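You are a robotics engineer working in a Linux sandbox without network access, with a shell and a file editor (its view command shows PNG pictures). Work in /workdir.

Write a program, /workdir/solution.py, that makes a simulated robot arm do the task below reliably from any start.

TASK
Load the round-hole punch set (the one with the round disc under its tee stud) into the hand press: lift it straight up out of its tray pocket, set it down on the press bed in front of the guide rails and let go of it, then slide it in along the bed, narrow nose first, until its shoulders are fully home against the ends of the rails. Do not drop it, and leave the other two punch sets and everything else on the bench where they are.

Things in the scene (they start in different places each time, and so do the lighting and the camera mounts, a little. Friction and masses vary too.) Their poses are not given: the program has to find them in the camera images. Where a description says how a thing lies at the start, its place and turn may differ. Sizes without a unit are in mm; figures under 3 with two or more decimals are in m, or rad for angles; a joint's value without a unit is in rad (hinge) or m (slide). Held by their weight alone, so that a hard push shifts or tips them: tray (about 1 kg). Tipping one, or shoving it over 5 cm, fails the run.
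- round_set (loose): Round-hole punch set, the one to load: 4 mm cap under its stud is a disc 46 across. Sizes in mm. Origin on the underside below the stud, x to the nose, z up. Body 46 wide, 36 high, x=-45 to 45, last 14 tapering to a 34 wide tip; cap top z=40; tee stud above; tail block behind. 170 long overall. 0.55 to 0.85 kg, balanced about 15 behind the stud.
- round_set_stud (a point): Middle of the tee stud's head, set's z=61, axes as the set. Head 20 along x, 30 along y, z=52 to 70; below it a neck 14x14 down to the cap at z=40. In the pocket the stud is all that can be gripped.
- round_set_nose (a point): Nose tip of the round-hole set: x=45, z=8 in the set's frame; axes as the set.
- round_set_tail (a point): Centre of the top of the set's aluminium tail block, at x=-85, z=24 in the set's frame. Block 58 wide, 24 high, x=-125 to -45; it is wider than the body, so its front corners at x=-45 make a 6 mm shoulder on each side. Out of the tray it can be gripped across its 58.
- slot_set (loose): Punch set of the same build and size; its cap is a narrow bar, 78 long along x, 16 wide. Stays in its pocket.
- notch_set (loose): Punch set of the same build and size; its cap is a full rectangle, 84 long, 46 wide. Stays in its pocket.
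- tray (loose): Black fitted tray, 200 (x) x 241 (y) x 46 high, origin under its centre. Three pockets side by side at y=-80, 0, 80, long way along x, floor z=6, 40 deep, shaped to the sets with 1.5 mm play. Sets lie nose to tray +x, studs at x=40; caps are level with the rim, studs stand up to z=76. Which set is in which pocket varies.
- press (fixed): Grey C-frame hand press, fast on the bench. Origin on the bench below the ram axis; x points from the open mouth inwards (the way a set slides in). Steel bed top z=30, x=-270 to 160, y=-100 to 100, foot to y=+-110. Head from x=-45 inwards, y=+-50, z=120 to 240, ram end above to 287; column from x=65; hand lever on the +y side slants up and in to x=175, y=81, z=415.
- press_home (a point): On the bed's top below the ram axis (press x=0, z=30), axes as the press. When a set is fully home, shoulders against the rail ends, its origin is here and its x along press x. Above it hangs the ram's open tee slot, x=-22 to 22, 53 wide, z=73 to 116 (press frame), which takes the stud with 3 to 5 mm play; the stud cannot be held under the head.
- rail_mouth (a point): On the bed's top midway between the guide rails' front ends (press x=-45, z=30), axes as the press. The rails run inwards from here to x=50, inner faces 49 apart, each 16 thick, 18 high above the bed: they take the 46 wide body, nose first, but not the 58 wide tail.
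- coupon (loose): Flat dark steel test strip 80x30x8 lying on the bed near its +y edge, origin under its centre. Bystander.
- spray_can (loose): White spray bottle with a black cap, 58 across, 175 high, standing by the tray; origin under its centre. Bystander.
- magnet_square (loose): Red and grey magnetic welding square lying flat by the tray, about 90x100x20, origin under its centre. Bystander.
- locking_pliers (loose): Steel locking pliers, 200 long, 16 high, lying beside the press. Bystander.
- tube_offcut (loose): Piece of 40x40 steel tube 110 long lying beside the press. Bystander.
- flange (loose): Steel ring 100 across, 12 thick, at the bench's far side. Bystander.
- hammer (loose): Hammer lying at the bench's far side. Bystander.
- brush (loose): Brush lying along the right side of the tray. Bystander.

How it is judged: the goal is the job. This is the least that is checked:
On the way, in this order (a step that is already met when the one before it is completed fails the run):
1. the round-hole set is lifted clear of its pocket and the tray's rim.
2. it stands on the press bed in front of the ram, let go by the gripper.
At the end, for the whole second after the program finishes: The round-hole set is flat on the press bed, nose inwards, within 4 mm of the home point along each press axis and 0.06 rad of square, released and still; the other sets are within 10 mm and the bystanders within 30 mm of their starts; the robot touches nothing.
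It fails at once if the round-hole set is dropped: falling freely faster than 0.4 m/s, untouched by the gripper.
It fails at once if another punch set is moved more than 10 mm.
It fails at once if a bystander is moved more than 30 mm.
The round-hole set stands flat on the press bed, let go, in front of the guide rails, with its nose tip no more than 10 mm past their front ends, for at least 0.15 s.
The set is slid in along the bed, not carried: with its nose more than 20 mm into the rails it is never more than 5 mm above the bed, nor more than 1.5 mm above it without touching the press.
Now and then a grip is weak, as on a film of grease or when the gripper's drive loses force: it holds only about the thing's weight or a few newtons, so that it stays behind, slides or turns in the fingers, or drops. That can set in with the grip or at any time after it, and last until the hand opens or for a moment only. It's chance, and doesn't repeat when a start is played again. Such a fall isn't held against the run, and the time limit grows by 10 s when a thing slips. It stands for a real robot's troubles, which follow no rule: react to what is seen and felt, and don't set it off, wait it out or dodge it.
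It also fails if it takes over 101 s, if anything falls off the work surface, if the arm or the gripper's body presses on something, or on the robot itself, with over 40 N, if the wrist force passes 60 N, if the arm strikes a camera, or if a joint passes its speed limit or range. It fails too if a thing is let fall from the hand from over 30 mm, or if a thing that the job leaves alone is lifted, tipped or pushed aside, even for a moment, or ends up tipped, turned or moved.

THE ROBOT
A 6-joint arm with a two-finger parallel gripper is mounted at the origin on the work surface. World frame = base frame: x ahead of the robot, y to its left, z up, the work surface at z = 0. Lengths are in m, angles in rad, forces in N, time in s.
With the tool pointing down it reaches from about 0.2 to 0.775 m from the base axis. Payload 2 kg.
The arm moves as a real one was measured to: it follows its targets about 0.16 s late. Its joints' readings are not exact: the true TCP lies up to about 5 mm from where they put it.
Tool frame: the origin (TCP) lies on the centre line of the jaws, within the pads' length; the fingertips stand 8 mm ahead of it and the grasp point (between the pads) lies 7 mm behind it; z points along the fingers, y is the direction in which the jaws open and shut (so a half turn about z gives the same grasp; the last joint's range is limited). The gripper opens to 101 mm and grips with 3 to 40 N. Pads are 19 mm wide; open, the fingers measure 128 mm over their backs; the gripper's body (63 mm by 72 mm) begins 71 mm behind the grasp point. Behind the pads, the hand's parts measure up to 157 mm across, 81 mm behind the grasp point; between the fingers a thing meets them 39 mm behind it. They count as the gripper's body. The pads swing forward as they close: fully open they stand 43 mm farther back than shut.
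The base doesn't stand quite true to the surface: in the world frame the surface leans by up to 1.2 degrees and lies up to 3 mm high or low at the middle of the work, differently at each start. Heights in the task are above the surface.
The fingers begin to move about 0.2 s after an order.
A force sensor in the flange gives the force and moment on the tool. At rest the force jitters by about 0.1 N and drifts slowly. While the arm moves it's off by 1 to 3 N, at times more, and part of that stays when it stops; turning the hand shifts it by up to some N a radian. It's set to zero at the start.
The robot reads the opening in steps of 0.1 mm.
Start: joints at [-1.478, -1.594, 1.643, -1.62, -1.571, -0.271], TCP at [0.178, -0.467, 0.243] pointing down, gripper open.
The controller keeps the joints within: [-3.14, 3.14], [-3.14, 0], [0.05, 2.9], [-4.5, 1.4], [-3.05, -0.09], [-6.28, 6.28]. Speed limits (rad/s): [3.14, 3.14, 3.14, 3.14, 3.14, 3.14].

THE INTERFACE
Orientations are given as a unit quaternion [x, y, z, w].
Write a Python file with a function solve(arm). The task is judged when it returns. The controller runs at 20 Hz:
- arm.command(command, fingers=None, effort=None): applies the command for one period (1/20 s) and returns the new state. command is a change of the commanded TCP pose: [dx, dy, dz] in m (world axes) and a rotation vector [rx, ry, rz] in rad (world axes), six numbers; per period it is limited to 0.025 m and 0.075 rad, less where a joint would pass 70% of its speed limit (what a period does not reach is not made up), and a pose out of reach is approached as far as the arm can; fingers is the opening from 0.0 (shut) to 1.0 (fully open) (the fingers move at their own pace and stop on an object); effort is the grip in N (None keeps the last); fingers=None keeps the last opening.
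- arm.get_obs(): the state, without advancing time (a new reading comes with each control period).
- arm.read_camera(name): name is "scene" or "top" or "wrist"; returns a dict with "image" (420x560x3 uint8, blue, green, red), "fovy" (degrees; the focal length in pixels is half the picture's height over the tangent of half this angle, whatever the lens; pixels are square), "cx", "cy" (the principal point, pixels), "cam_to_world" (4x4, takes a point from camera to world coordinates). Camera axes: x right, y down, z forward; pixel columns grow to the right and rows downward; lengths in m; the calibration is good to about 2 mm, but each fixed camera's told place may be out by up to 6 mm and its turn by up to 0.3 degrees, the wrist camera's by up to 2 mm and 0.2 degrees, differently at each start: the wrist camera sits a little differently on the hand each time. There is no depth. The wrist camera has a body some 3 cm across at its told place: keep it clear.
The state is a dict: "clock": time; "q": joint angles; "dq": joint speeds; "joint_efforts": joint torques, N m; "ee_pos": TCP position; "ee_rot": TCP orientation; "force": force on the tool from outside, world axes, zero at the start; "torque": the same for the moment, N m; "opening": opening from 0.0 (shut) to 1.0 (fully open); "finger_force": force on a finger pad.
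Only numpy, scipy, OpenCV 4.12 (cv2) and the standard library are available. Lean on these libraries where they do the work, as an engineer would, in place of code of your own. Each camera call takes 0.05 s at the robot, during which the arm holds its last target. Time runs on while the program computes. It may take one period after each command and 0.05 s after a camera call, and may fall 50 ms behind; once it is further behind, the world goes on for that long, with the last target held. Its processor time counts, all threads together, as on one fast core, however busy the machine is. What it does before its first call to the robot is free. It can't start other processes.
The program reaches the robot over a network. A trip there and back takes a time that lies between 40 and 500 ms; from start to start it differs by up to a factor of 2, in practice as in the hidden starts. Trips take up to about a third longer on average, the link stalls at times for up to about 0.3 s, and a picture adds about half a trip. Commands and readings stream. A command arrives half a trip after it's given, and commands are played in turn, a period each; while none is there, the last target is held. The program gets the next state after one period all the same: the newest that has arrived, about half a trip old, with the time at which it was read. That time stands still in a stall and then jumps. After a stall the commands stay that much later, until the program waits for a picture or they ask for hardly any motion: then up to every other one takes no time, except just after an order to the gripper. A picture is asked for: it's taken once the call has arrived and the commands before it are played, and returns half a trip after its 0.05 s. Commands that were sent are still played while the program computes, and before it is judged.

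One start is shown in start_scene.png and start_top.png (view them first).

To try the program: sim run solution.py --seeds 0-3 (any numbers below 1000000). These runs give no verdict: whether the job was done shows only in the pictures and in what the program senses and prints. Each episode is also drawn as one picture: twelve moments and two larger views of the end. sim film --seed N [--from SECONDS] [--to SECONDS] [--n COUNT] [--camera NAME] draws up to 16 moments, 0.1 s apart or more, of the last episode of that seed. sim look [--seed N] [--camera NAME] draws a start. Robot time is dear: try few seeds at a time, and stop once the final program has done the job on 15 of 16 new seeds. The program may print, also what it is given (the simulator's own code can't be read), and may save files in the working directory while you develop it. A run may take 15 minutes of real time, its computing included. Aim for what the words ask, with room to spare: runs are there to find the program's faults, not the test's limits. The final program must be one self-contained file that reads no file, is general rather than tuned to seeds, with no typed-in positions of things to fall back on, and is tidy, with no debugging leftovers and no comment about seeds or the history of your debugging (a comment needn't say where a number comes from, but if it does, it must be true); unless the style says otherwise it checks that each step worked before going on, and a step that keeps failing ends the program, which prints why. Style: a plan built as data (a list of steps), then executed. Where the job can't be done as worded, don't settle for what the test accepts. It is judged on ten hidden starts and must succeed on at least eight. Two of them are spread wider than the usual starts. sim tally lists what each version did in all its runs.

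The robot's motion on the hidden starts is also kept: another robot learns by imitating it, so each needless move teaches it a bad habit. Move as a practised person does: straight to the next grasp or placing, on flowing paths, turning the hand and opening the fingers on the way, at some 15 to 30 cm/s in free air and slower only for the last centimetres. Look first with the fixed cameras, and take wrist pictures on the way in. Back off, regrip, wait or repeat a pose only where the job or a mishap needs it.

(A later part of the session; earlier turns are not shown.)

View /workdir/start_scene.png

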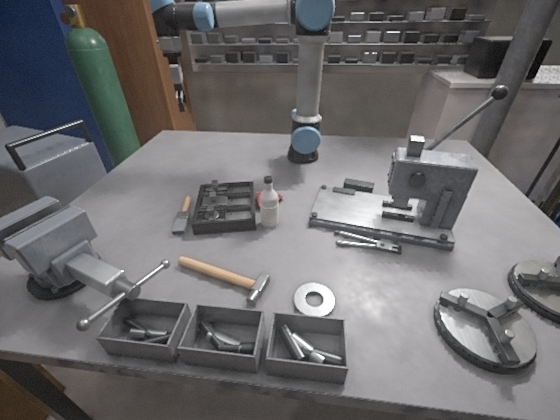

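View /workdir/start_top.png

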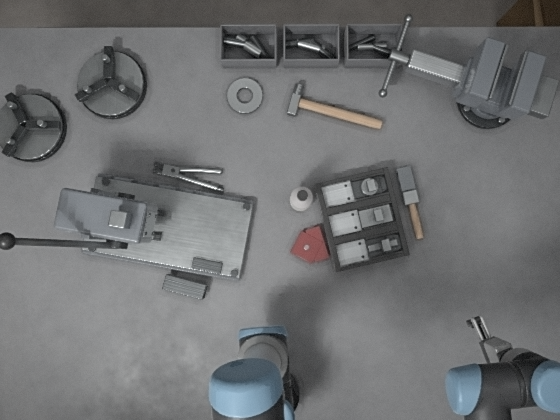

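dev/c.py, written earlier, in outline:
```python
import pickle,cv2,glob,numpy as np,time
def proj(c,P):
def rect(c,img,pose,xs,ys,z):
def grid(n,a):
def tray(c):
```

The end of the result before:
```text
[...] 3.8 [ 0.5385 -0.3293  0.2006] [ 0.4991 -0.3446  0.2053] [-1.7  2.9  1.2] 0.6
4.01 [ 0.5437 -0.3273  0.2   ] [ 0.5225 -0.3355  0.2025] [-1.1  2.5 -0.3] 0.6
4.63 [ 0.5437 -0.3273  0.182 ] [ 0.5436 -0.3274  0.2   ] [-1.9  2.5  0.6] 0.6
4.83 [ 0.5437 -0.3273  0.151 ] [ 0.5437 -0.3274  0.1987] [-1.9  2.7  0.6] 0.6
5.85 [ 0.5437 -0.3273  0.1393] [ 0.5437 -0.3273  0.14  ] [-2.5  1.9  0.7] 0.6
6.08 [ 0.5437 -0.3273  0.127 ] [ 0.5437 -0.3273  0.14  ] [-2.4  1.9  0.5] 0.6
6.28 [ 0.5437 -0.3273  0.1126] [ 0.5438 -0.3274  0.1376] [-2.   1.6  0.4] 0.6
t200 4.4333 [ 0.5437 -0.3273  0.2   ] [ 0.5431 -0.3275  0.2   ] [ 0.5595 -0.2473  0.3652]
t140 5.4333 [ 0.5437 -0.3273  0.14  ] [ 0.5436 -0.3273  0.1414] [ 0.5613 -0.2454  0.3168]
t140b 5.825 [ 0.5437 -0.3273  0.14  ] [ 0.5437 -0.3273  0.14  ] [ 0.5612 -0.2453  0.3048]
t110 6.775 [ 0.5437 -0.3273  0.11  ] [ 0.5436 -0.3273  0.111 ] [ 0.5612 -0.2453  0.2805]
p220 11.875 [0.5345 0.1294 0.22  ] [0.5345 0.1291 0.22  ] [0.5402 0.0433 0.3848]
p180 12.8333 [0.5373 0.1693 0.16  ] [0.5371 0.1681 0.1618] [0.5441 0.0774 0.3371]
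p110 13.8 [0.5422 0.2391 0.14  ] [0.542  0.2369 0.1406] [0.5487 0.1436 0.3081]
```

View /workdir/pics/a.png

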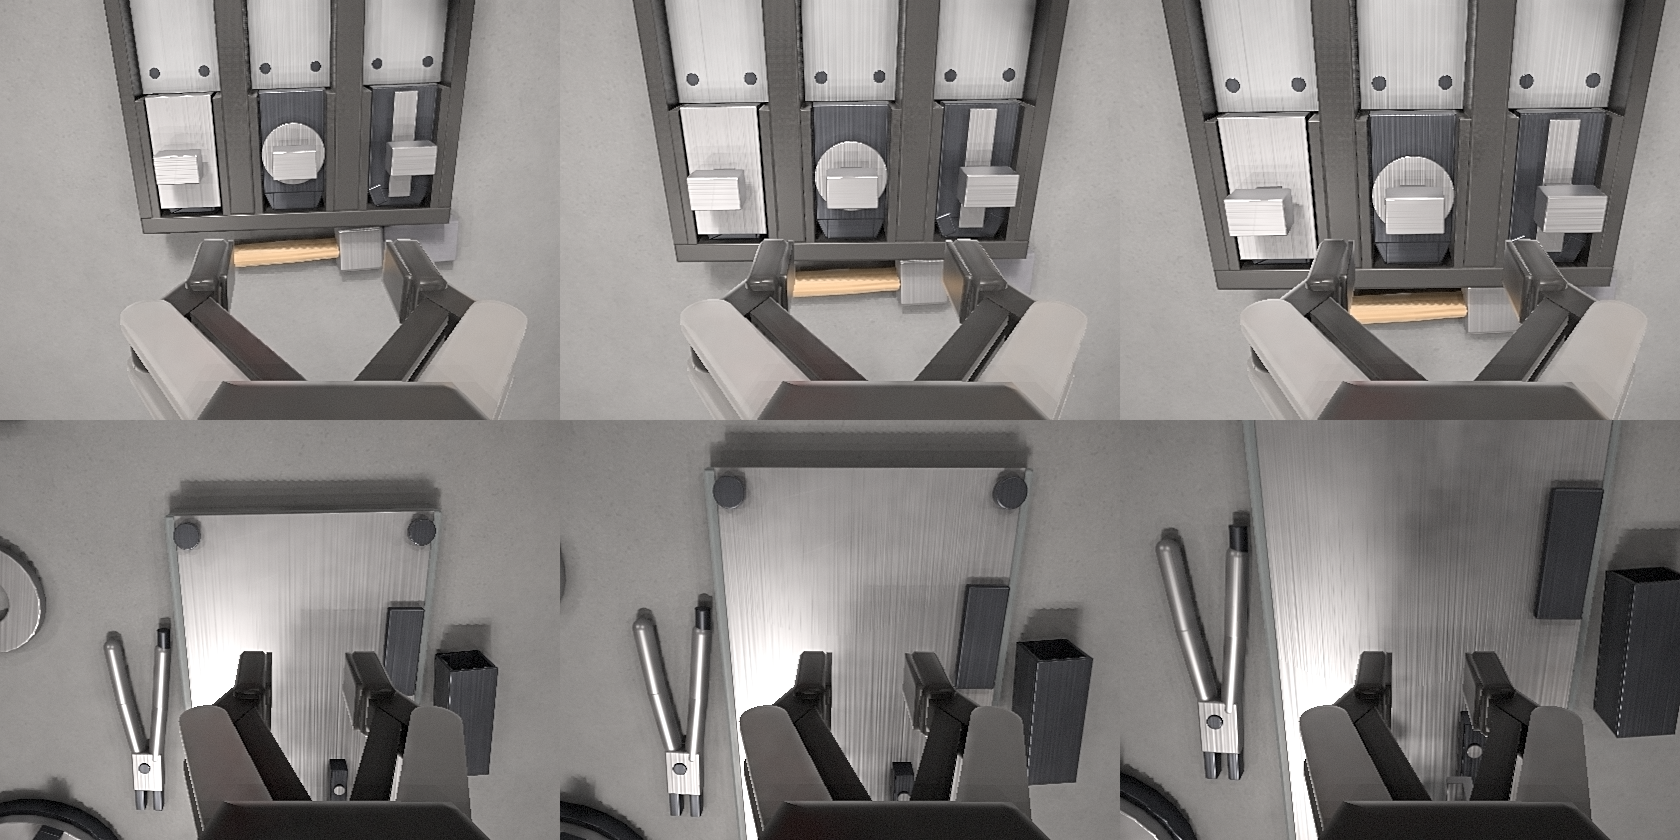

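```bash
cd /workdir; cat > dev/v2.py <<'E'
import sys;sys.path.insert(0,'dev')
from c import *
d=pickle.load(open('data/ex.pkl','rb'));P={n:c for n,c,*_ in d['pics']}
z=lambda im,k:cv2.resize(im,None,fx=k,fy=k,interpolation=cv2.INTER_CUBIC)
cv2.imwrite('pics/a.png',np.vstack([z(P['t110']['image'][40:290,80:500],4),z(P['p180']['image'][30:130,100:520],4)]))
W=[pickle.load(open(f,'rb'))['wrist']['image'] for f in sorted(glob.glob('data/p0*.pkl'))]
cv2.imwrite('pics/b.png',np.vstack([np.hstack([z(np.hstack([w[260:380,80:190],w[260:380,450:560]]),2) for w in W[r*4:r*4+4]]) for r in range(4)]))
E
python3 dev/v2.py
```

View /workdir/pics/a.png

View /workdir/pics/b.png

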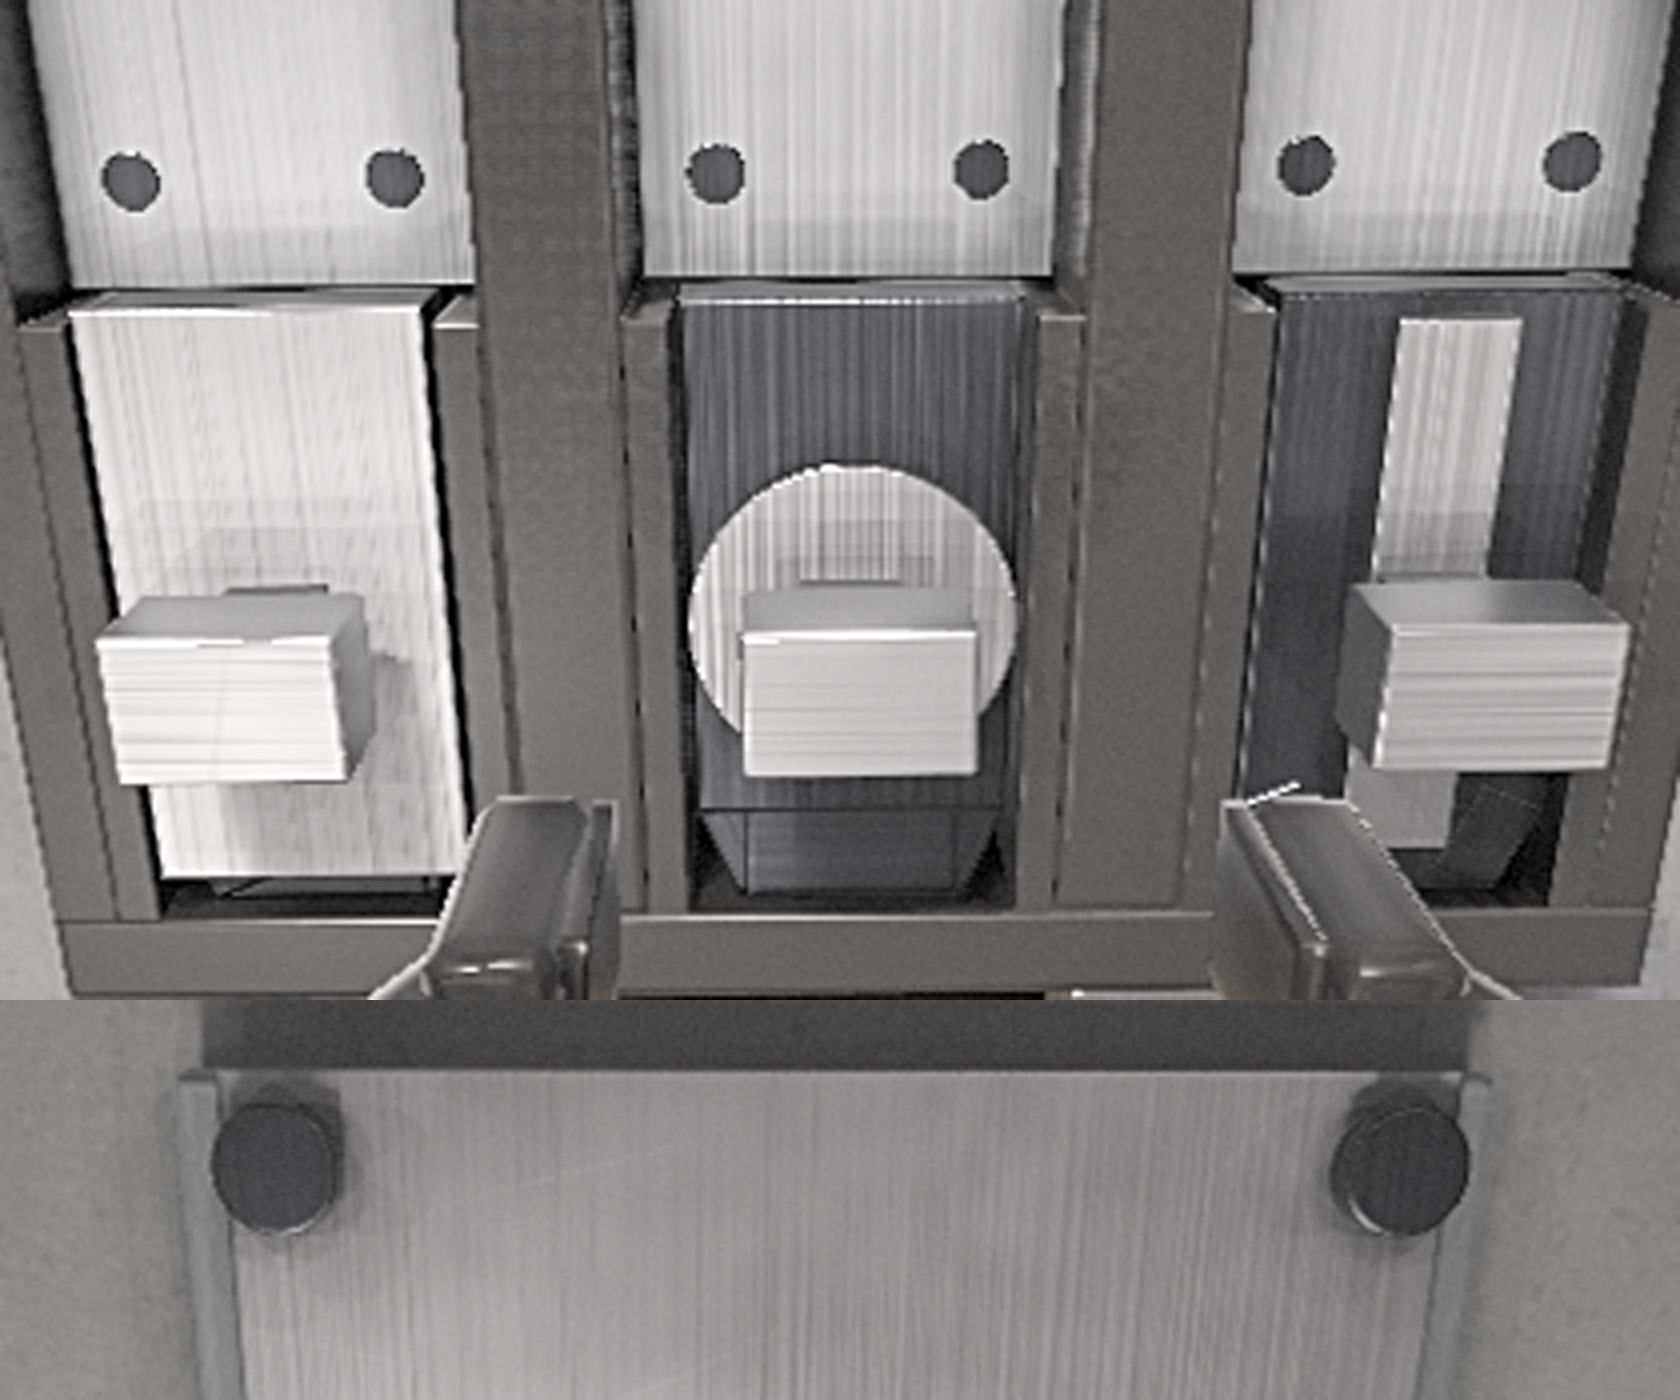

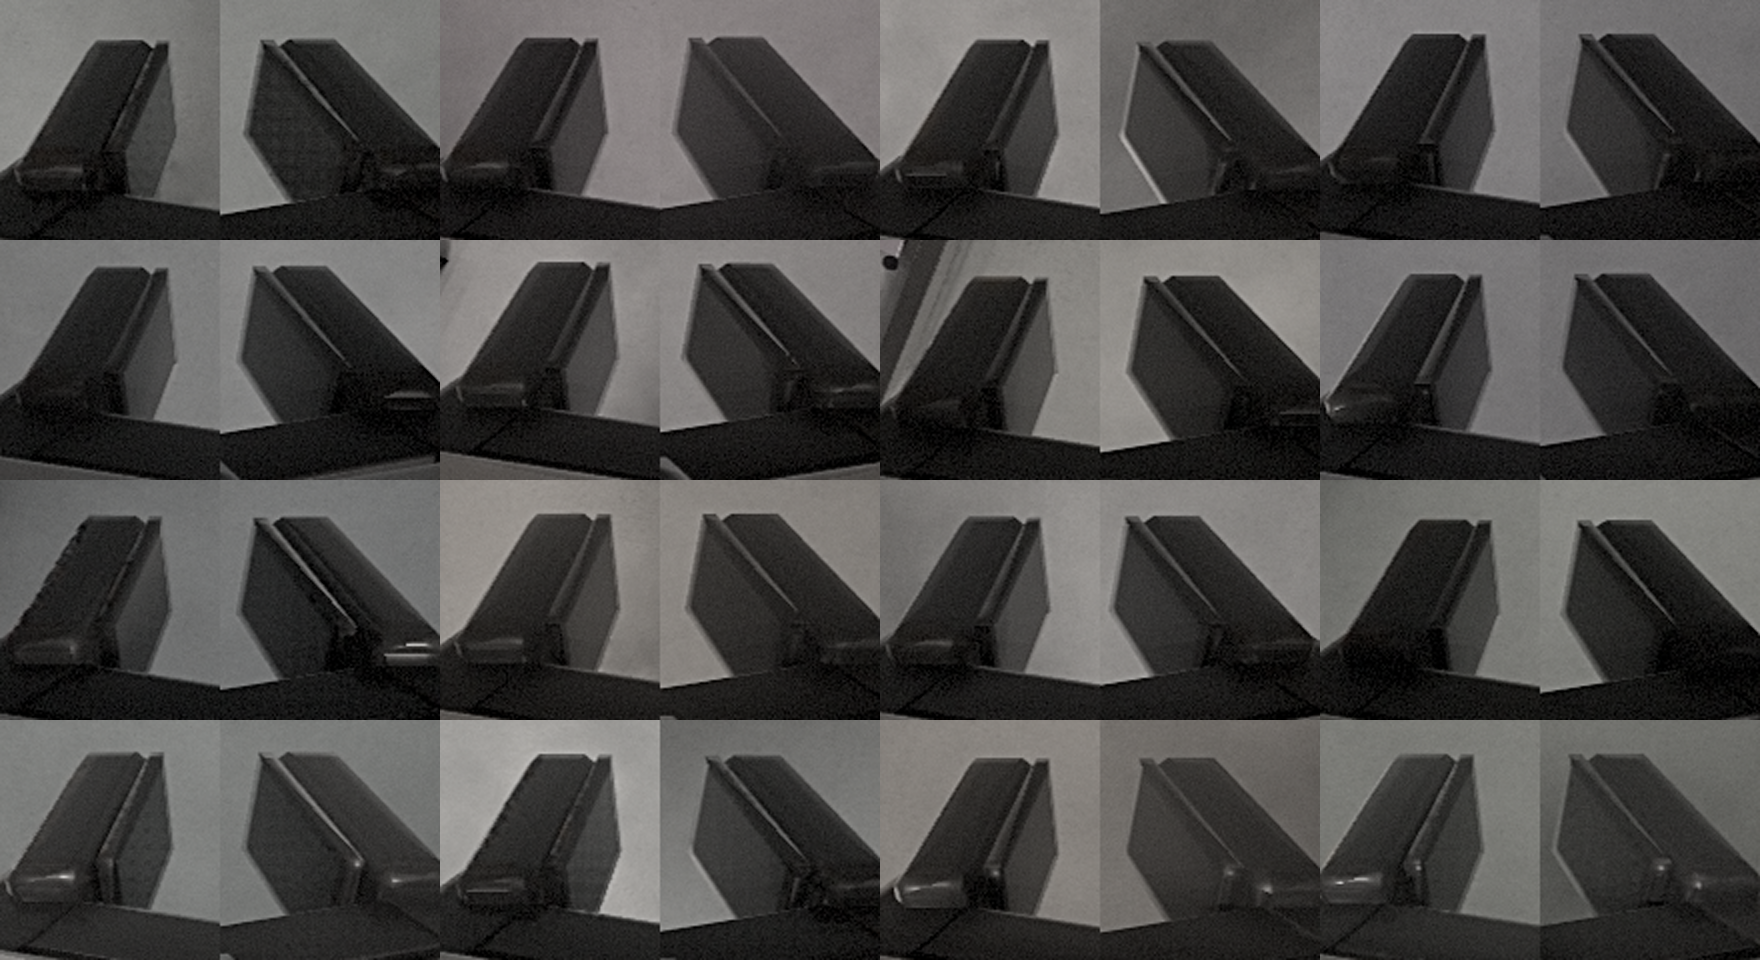

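```bash
cd /workdir; cat > dev/cal.py <<'E'
import sys;sys.path.insert(0,'dev')
from c import *
from scipy.optimize import least_squares
from scipy.ndimage import map_coordinates
from scipy.spatial.transform import Rotation as Ro
np.set_printoptions(precision=3,suppress=True,linewidth=200)
d=pickle.load(open('data/ex.pkl','rb'));PI={n:c for n,c,*_ in d['pics']}
def line(a,b,n=20):
    a,b=np.array(a,float),np.array(b,float);t=np.linspace(.04,.96,n)[:,None];return a+(b-a)*t,np.tile((b-a)/np.linalg.norm(b-a),(n,1))
def arc(x,y,z,r,a0=0,a1=360,n=20):
    a=np.radians(np.linspace(a0,a1,n,endpoint=False));return np.c_[x+r*np.cos(a),y+r*np.sin(a),z+0*a],np.c_[-np.sin(a),np.cos(a),0*a]
def pr(c,P,k):
    T=c['cam_to_world'];f=210/np.tan(np.radians(c['fovy'])/2);p=(P-T[:3,3])@T[:3,:3];x=p[:,:2]/p[:,2:]
    return f*x*(1+k*(x*x).sum(1,keepdims=True))+[c['cx'],c['cy']]
def run(model,names,x0,prior,base,sep=False,tag='a'):
    x=np.array(x0,float);x0=x.copy()
    def uv(x,c):
        P,T=map(np.vstack,zip(*model(x[7:])));R=Ro.from_euler('xyz',[x[3],x[4],x[5]+np.degrees(base[2])],degrees=True).as_matrix()
        o=np.r_[base[:2],0]+x[:3]/1e3
        a=pr(c,P@R.T/1e3+o,x[6]);b=pr(c,(P+T*.1)@R.T/1e3+o,x[6]);t=b-a;t/=np.linalg.norm(t,axis=1,keepdims=True);return a,np.c_[t[:,1],-t[:,0]]
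    for r in(14,10,6,4,3,2,2,2):
        M=[]
        for nm in names:
            c=PI[nm];g=cv2.GaussianBlur(cv2.cvtColor(c['image'],cv2.COLOR_BGR2GRAY).astype(np.float32),(0,0),.8)
            a,n=uv(x,c);s=np.arange(-r,r+.01,.1);q=a[:,None]+n[:,None]*s[:,None]
            v=map_coordinates(g,[q[...,1],q[...,0]],order=3,mode='nearest');G=abs(np.gradient(v,axis=1));j=G.argmax(1)
            ok=(G.max(1)>.3)&(j>0)&(j<len(s)-1)&(a[:,1]>3)&(a[:,1]<232)&(a[:,0]>3)&(a[:,0]<556);M.append((c,q[np.arange(len(j)),j],n,ok))
        def res(x): return np.concatenate([((uv(x,c)[0]-q)*n).sum(1)[ok] for c,q,n,ok in M]+[(x-x0)/prior*.3])
        so=least_squares(res,x,loss='cauchy',f_scale=max(r/5,.4));x=so.x
    print(names,x,'med',np.median(abs(so.fun)))
    ims=[]
    for c,q,n,ok in M:
        im=cv2.resize(c['image'][:260],None,fx=3,fy=3,interpolation=cv2.INTER_CUBIC)
        for p in uv(x,c)[0]:cv2.circle(im,tuple(np.int32(p*3+1.5)),2,(0,0,255),-1)
        ims.append(im)
    cv2.imwrite('pics/%s.png'%tag,np.vstack(ims[-2:]));return x
def mt(p):
    return [arc(0,0,40,p[0],60,300,40),line((10,-15,70),(10,15,70)),line((-10,-15,70),(-10,15,70)),line((-10,-15,70),(10,-15,70),10),line((-10,15,70),(10,15,70),10),
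     arc(p[1],p[2],24.5,p[3]),arc(p[1],-p[2],24.5,p[3]),line((-45,-29,24),(-45,29,24)),line((-120,-p[4],24),(-45,-p[4],24)),line((-120,p[4],24),(-45,p[4],24)),
     line((-120+p[5],-120.5+p[6],40),(60+p[5],-120.5+p[6],40),40),line((-120+p[5],120.5+p[6],40),(60+p[5],120.5+p[6],40),40)]
t=d['t'];b=np.array([t[0]+.04*np.cos(t[2]),t[1]+.04*np.sin(t[2]),t[2]])
def mp(p):
    return [arc(p[0],p[1],p[3],p[2],n=30),arc(p[0],-p[1],p[3],p[2],n=30),line((-270,-80,30),(-270,80,30),40),line((-240,-100,30),(-60,-100,30),40),line((-240,100,30),(-60,100,30),40)]
if __name__=='__main__':
  print(b,d['p'])
  x=run(mt,['t200','t140b'],[0,0,6,0,0,0,0,23,-59,18,4,29,0,0],np.array([20,20,20,1,1,5,.0001,1,2,2,1,1,1,1]),b)
  x=run(mt,['t200','t140b'],x,np.array([20,20,20,1,1,5,.1,1,2,2,1,1,1,1]),b)
  for n in['t200','t140','t140b','t110']:run(mt,[n],x,np.array([20,20,20,.01,.01,5]+[1e-4]*8),b,tag='c')
  x=run(mp,['p220','p180'],[0,0,0,0,0,0,0,-255,90,10,35],np.array([20,20,20,1,1,5,1e-4,3,3,2,3]),d['p'],tag='b')
  for n in['p220','p180']:run(mp,[n],x,np.array([20,20,20,1,1,5]+[1e-4]*5),d['p'],tag='c')
E
python3 dev/cal.py
```

View /workdir/pics/a.png

View /workdir/pics/b.png

```text
[ 0.544 -0.327  4.346] (np.float64(0.5498366060559273), np.float64(0.34886602276429113), np.float64(1.5009831567151235))
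['t200', 't140b'] [ -2.496   1.804   3.342  -0.274   0.892   0.759  -0.     22.913 -59.364  17.983   3.803  28.352   0.      0.193] med 0.19829896867750996
['t200', 't140b'] [ -2.319   2.332   4.189  -0.288   1.182   0.739  -0.015  22.81  -61.375  14.76    0.     28.302   0.001   0.267] med 0.20207763950437174
['t200'] [ -2.295   2.393   4.327  -0.291   1.183   0.721  -0.015  22.81  -61.375  14.76    0.     28.302   0.001   0.267] med 0.20007839926016735
['t140'] [ -2.444   2.245   3.718  -0.288   1.182   0.719  -0.015  22.81  -61.375  14.76    0.     28.302   0.001   0.267] med 0.19503677045066986
['t140b'] [ -2.322   2.312   4.151  -0.287   1.182   0.749  -0.015  22.81  -61.375  14.76    0.     28.302   0.001   0.267] med 0.10939908015080943
['t110'] [ -2.429   2.284   3.922  -0.157   1.183   0.74   -0.015  22.81  -61.375  14.76    0.     28.302   0.001   0.267] med 0.10917617410765085
['p220', 'p180'] [  -8.722    7.03    11.173   -1.616   -2.428   -0.046    0.    -257.953   92.425   12.518   32.489] med 0.1982102957409363
['p220'] [  -8.763    7.336   12.963   -1.375   -2.939   -0.05     0.    -257.953   92.425   12.518   32.489] med 0.10832718428464
['p180'] [  -8.753    7.029   11.466   -1.667   -2.566   -0.019    0.    -257.953   92.425   12.518   32.489] med 0.18042781845004474
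```

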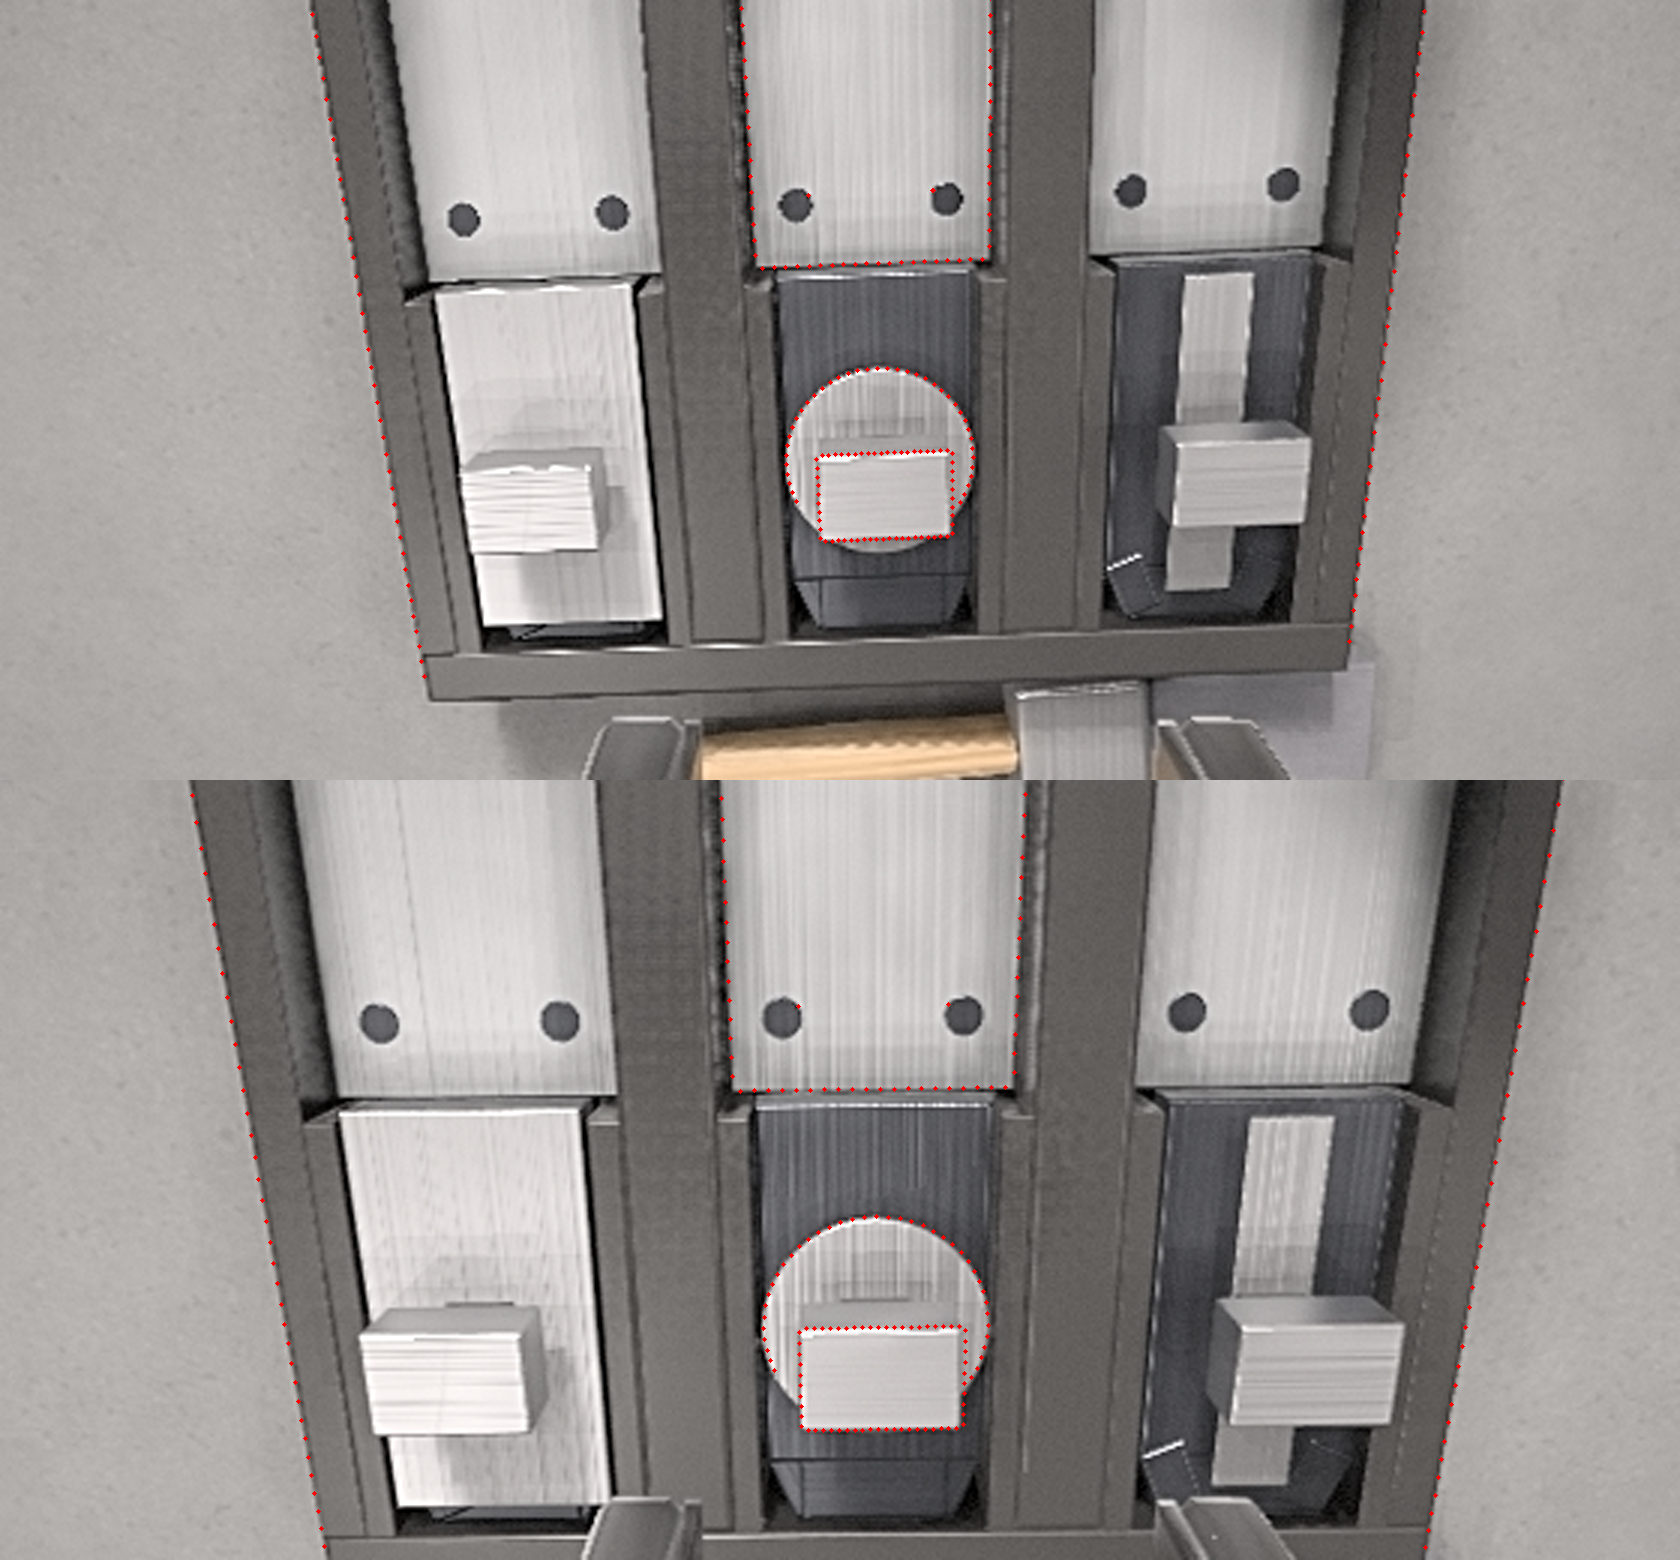

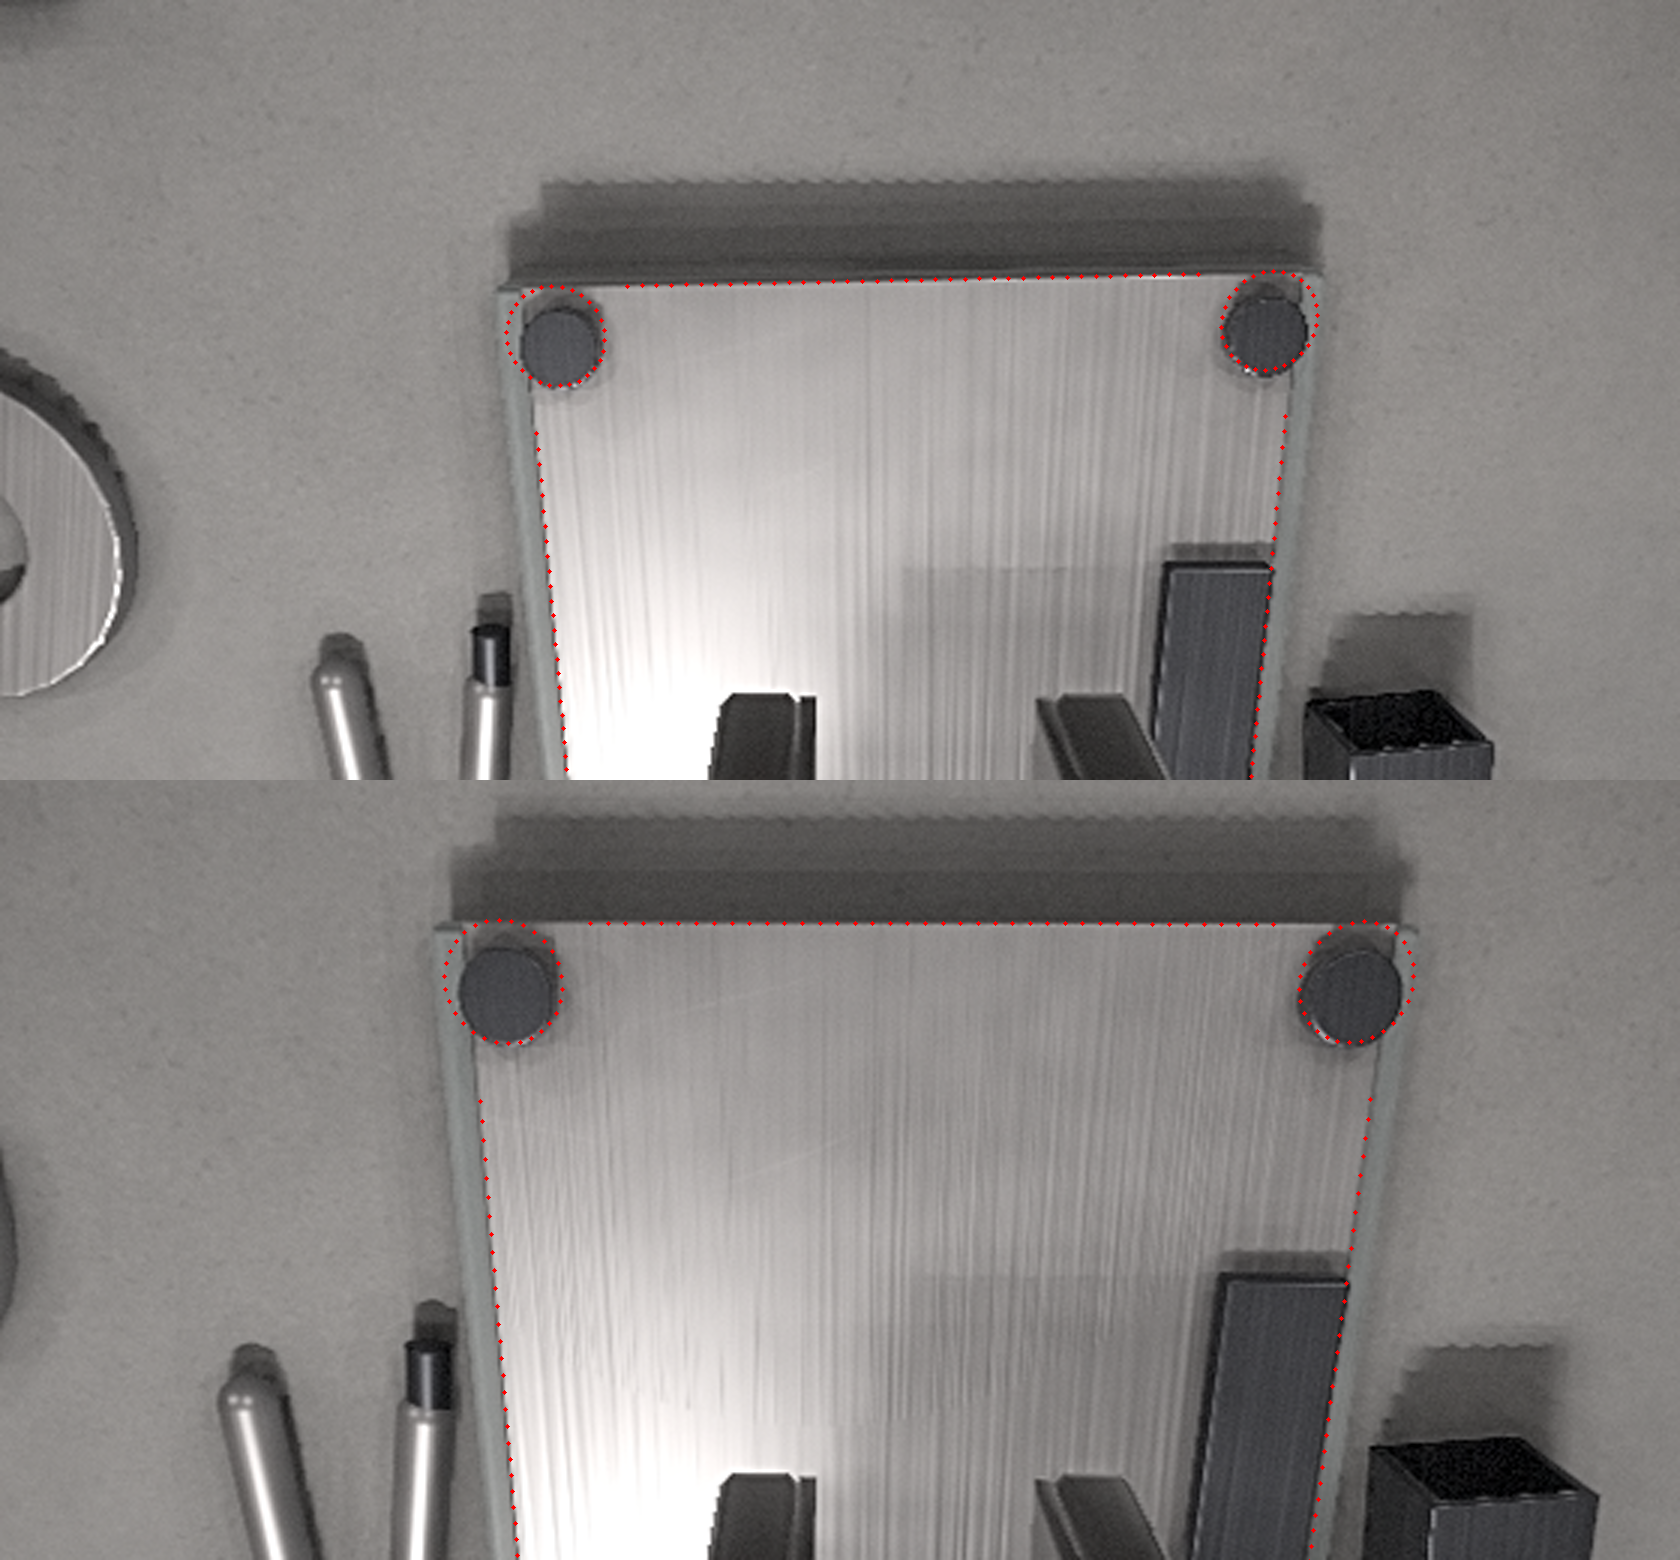

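```bash
cd /workdir; cat > dev/cal2.py <<'E'
import sys;sys.path.insert(0,'dev')
from cal import *
x=run(mp,['p220','p180'],[-8,7,8,-1,-1,0,0,-254,90,10,35],np.array([20,20,20,1,1,5,1e-4,3,3,.1,1]),d['p'],tag='b')
for n in['p220','p180']:run(mp,[n],x,np.array([20,20,20,1,1,5]+[1e-4]*5),d['p'],tag='c')
W=[pickle.load(open(f,'rb')) for f in sorted(glob.glob('data/p0*.pkl'))]
w=W[0];R=Ro.from_quat(w['obs']['ee_rot']).as_matrix();T=np.eye(4);T[:3,:3]=R;T[:3,3]=w['obs']['ee_pos'];C=np.linalg.inv(T)@w['wrist']['cam_to_world'];print(C*[1,1,1,1000])
m=np.mean([w['wrist']['image'] for w in W],0)
cv2.imwrite('pics/a.png',np.uint8(np.clip(1.8*cv2.resize(np.hstack([m[260:380,80:190],m[260:380,450:560]]),None,fx=8,fy=8,interpolation=cv2.INTER_CUBIC),0,255)))
E
sed -i 's/for r in(14,10,6,4,3,2,2,2)/for r in(5,4,3,2,2,2)/' dev/cal.py; python3 dev/cal2.py
```

View /workdir/pics/b.png

View /workdir/pics/a.png

```text
['p220', 'p180'] [  -8.823    6.973    9.728   -0.231   -2.18    -0.025    0.    -255.109   90.443   10.922   35.692] med 0.19377552141722004
['p220'] [  -9.213    7.193   10.444    0.295   -2.385    0.027    0.    -255.109   90.443   10.922   35.692] med 0.11790698559427831
['p180'] [  -8.646    6.925    9.224    1.182   -2.197   -0.052    0.    -255.109   90.443   10.922   35.692] med 0.1894445117831819
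[[  -0.      -0.929   -0.37    82.887]
 [   1.      -0.       0.     -13.006]
 [  -0.      -0.37     0.929 -164.766]
 [   0.       0.       0.    1000.   ]]
```

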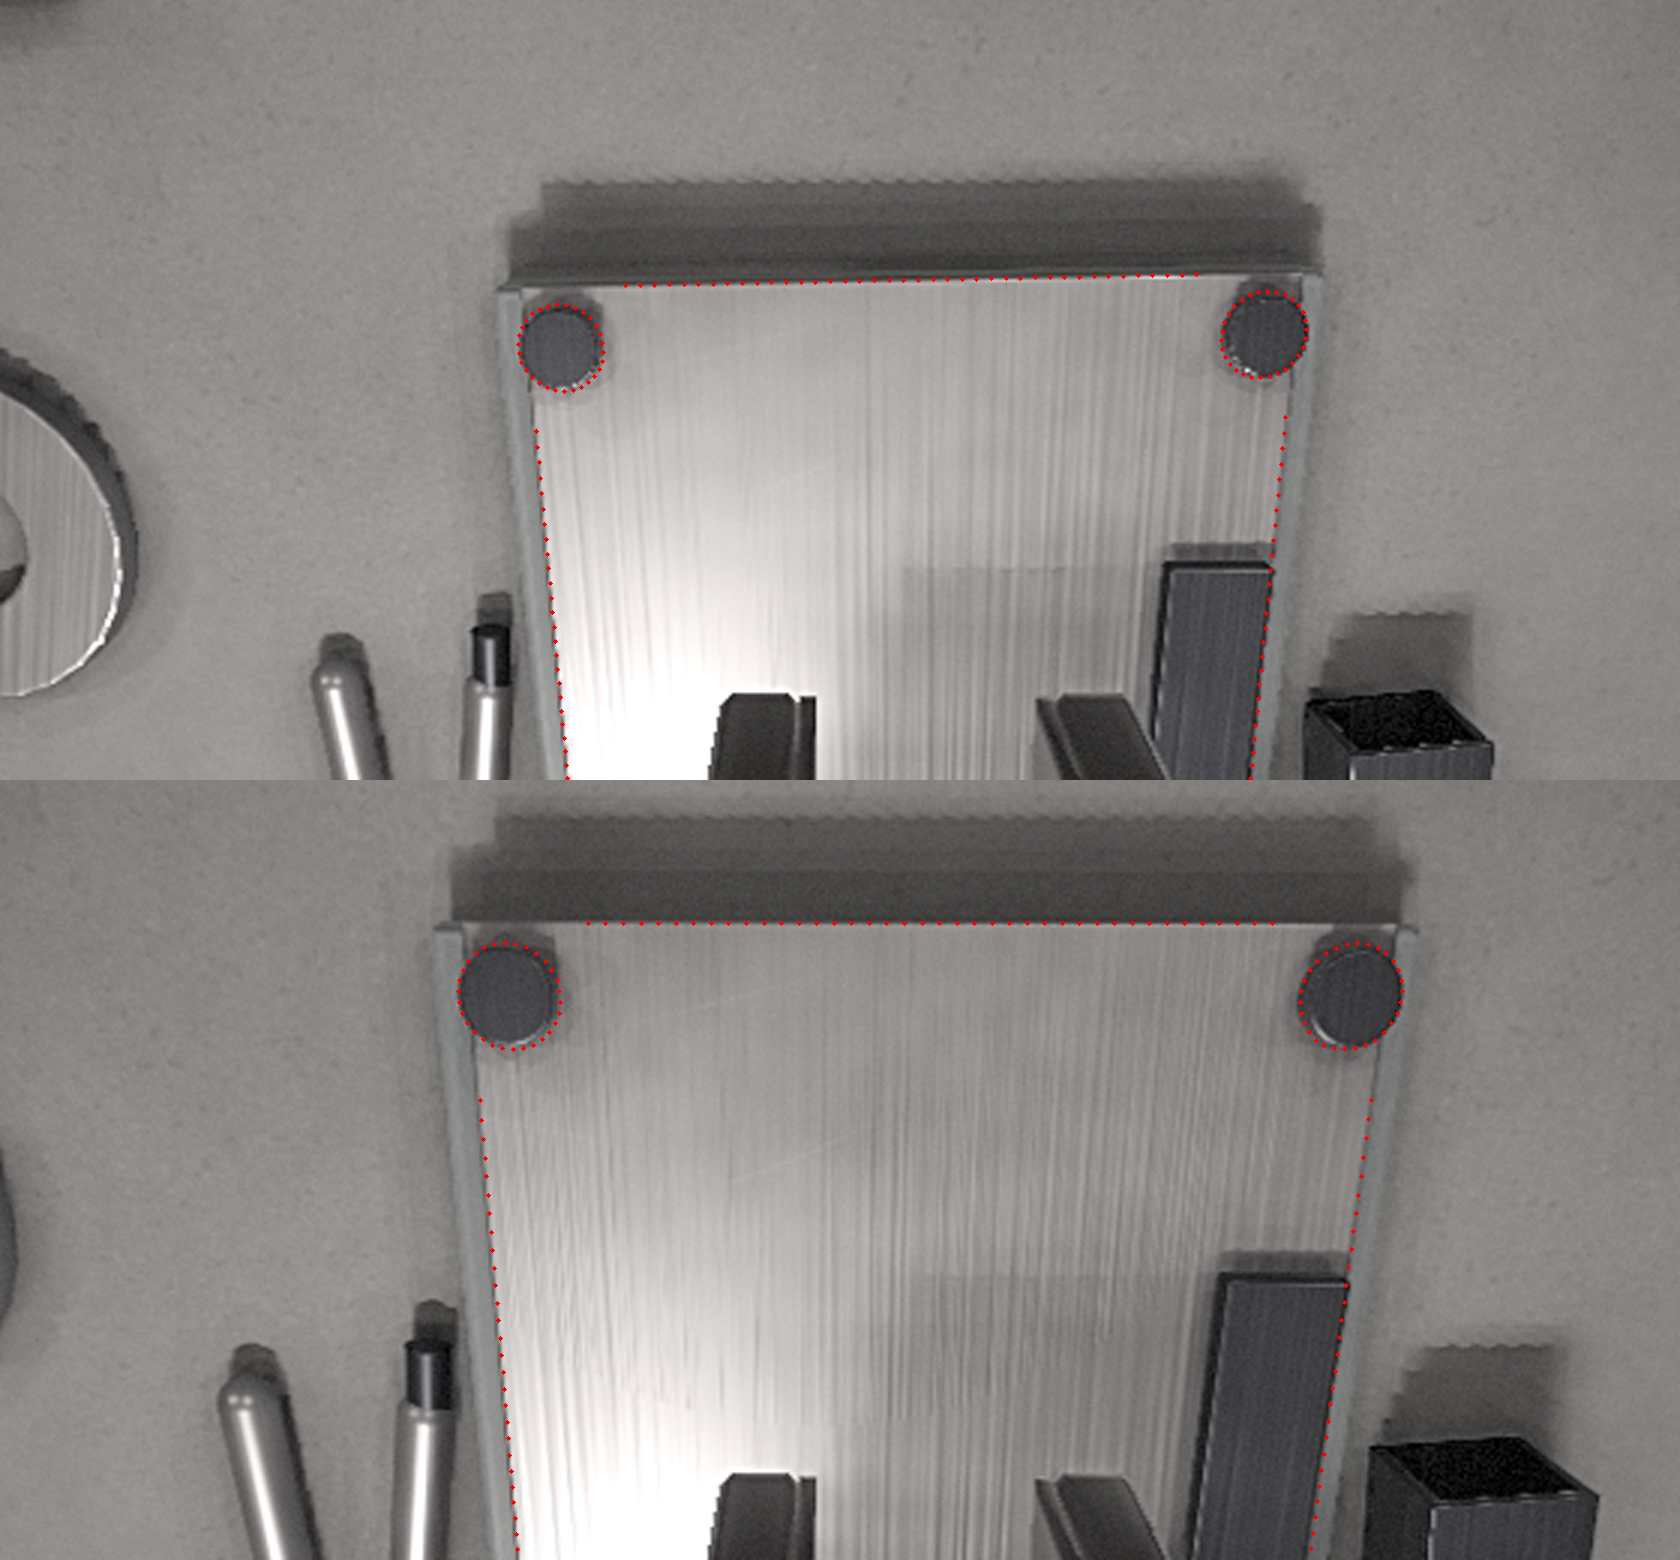

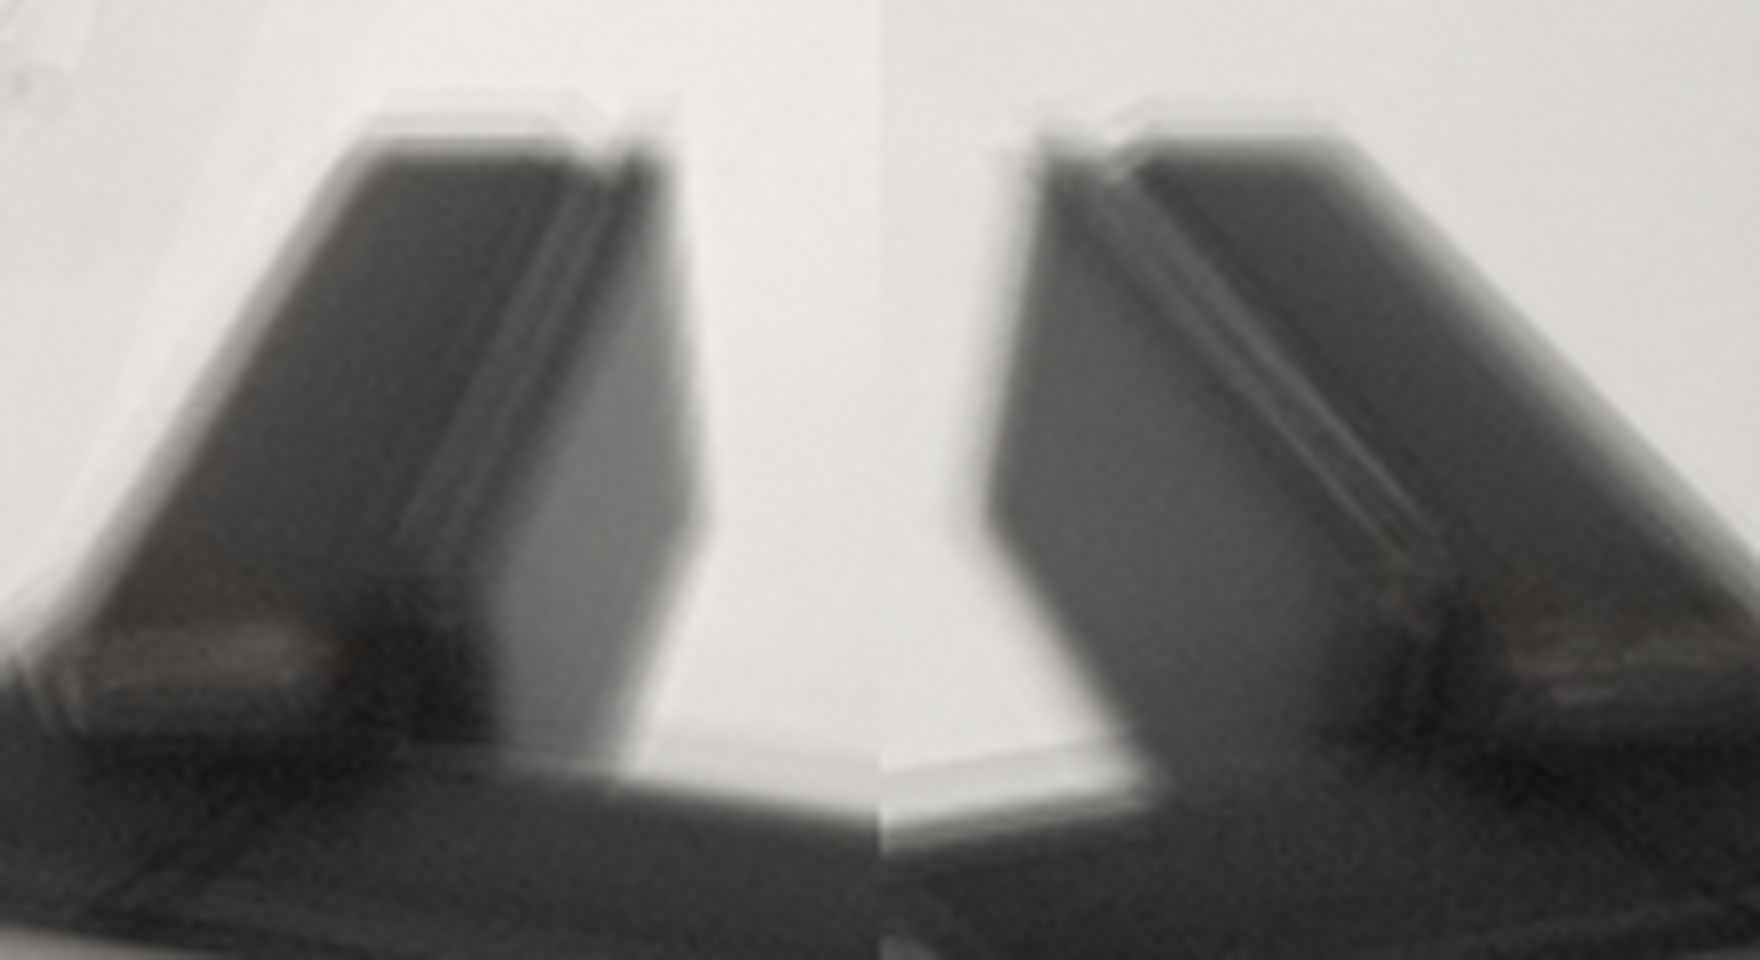

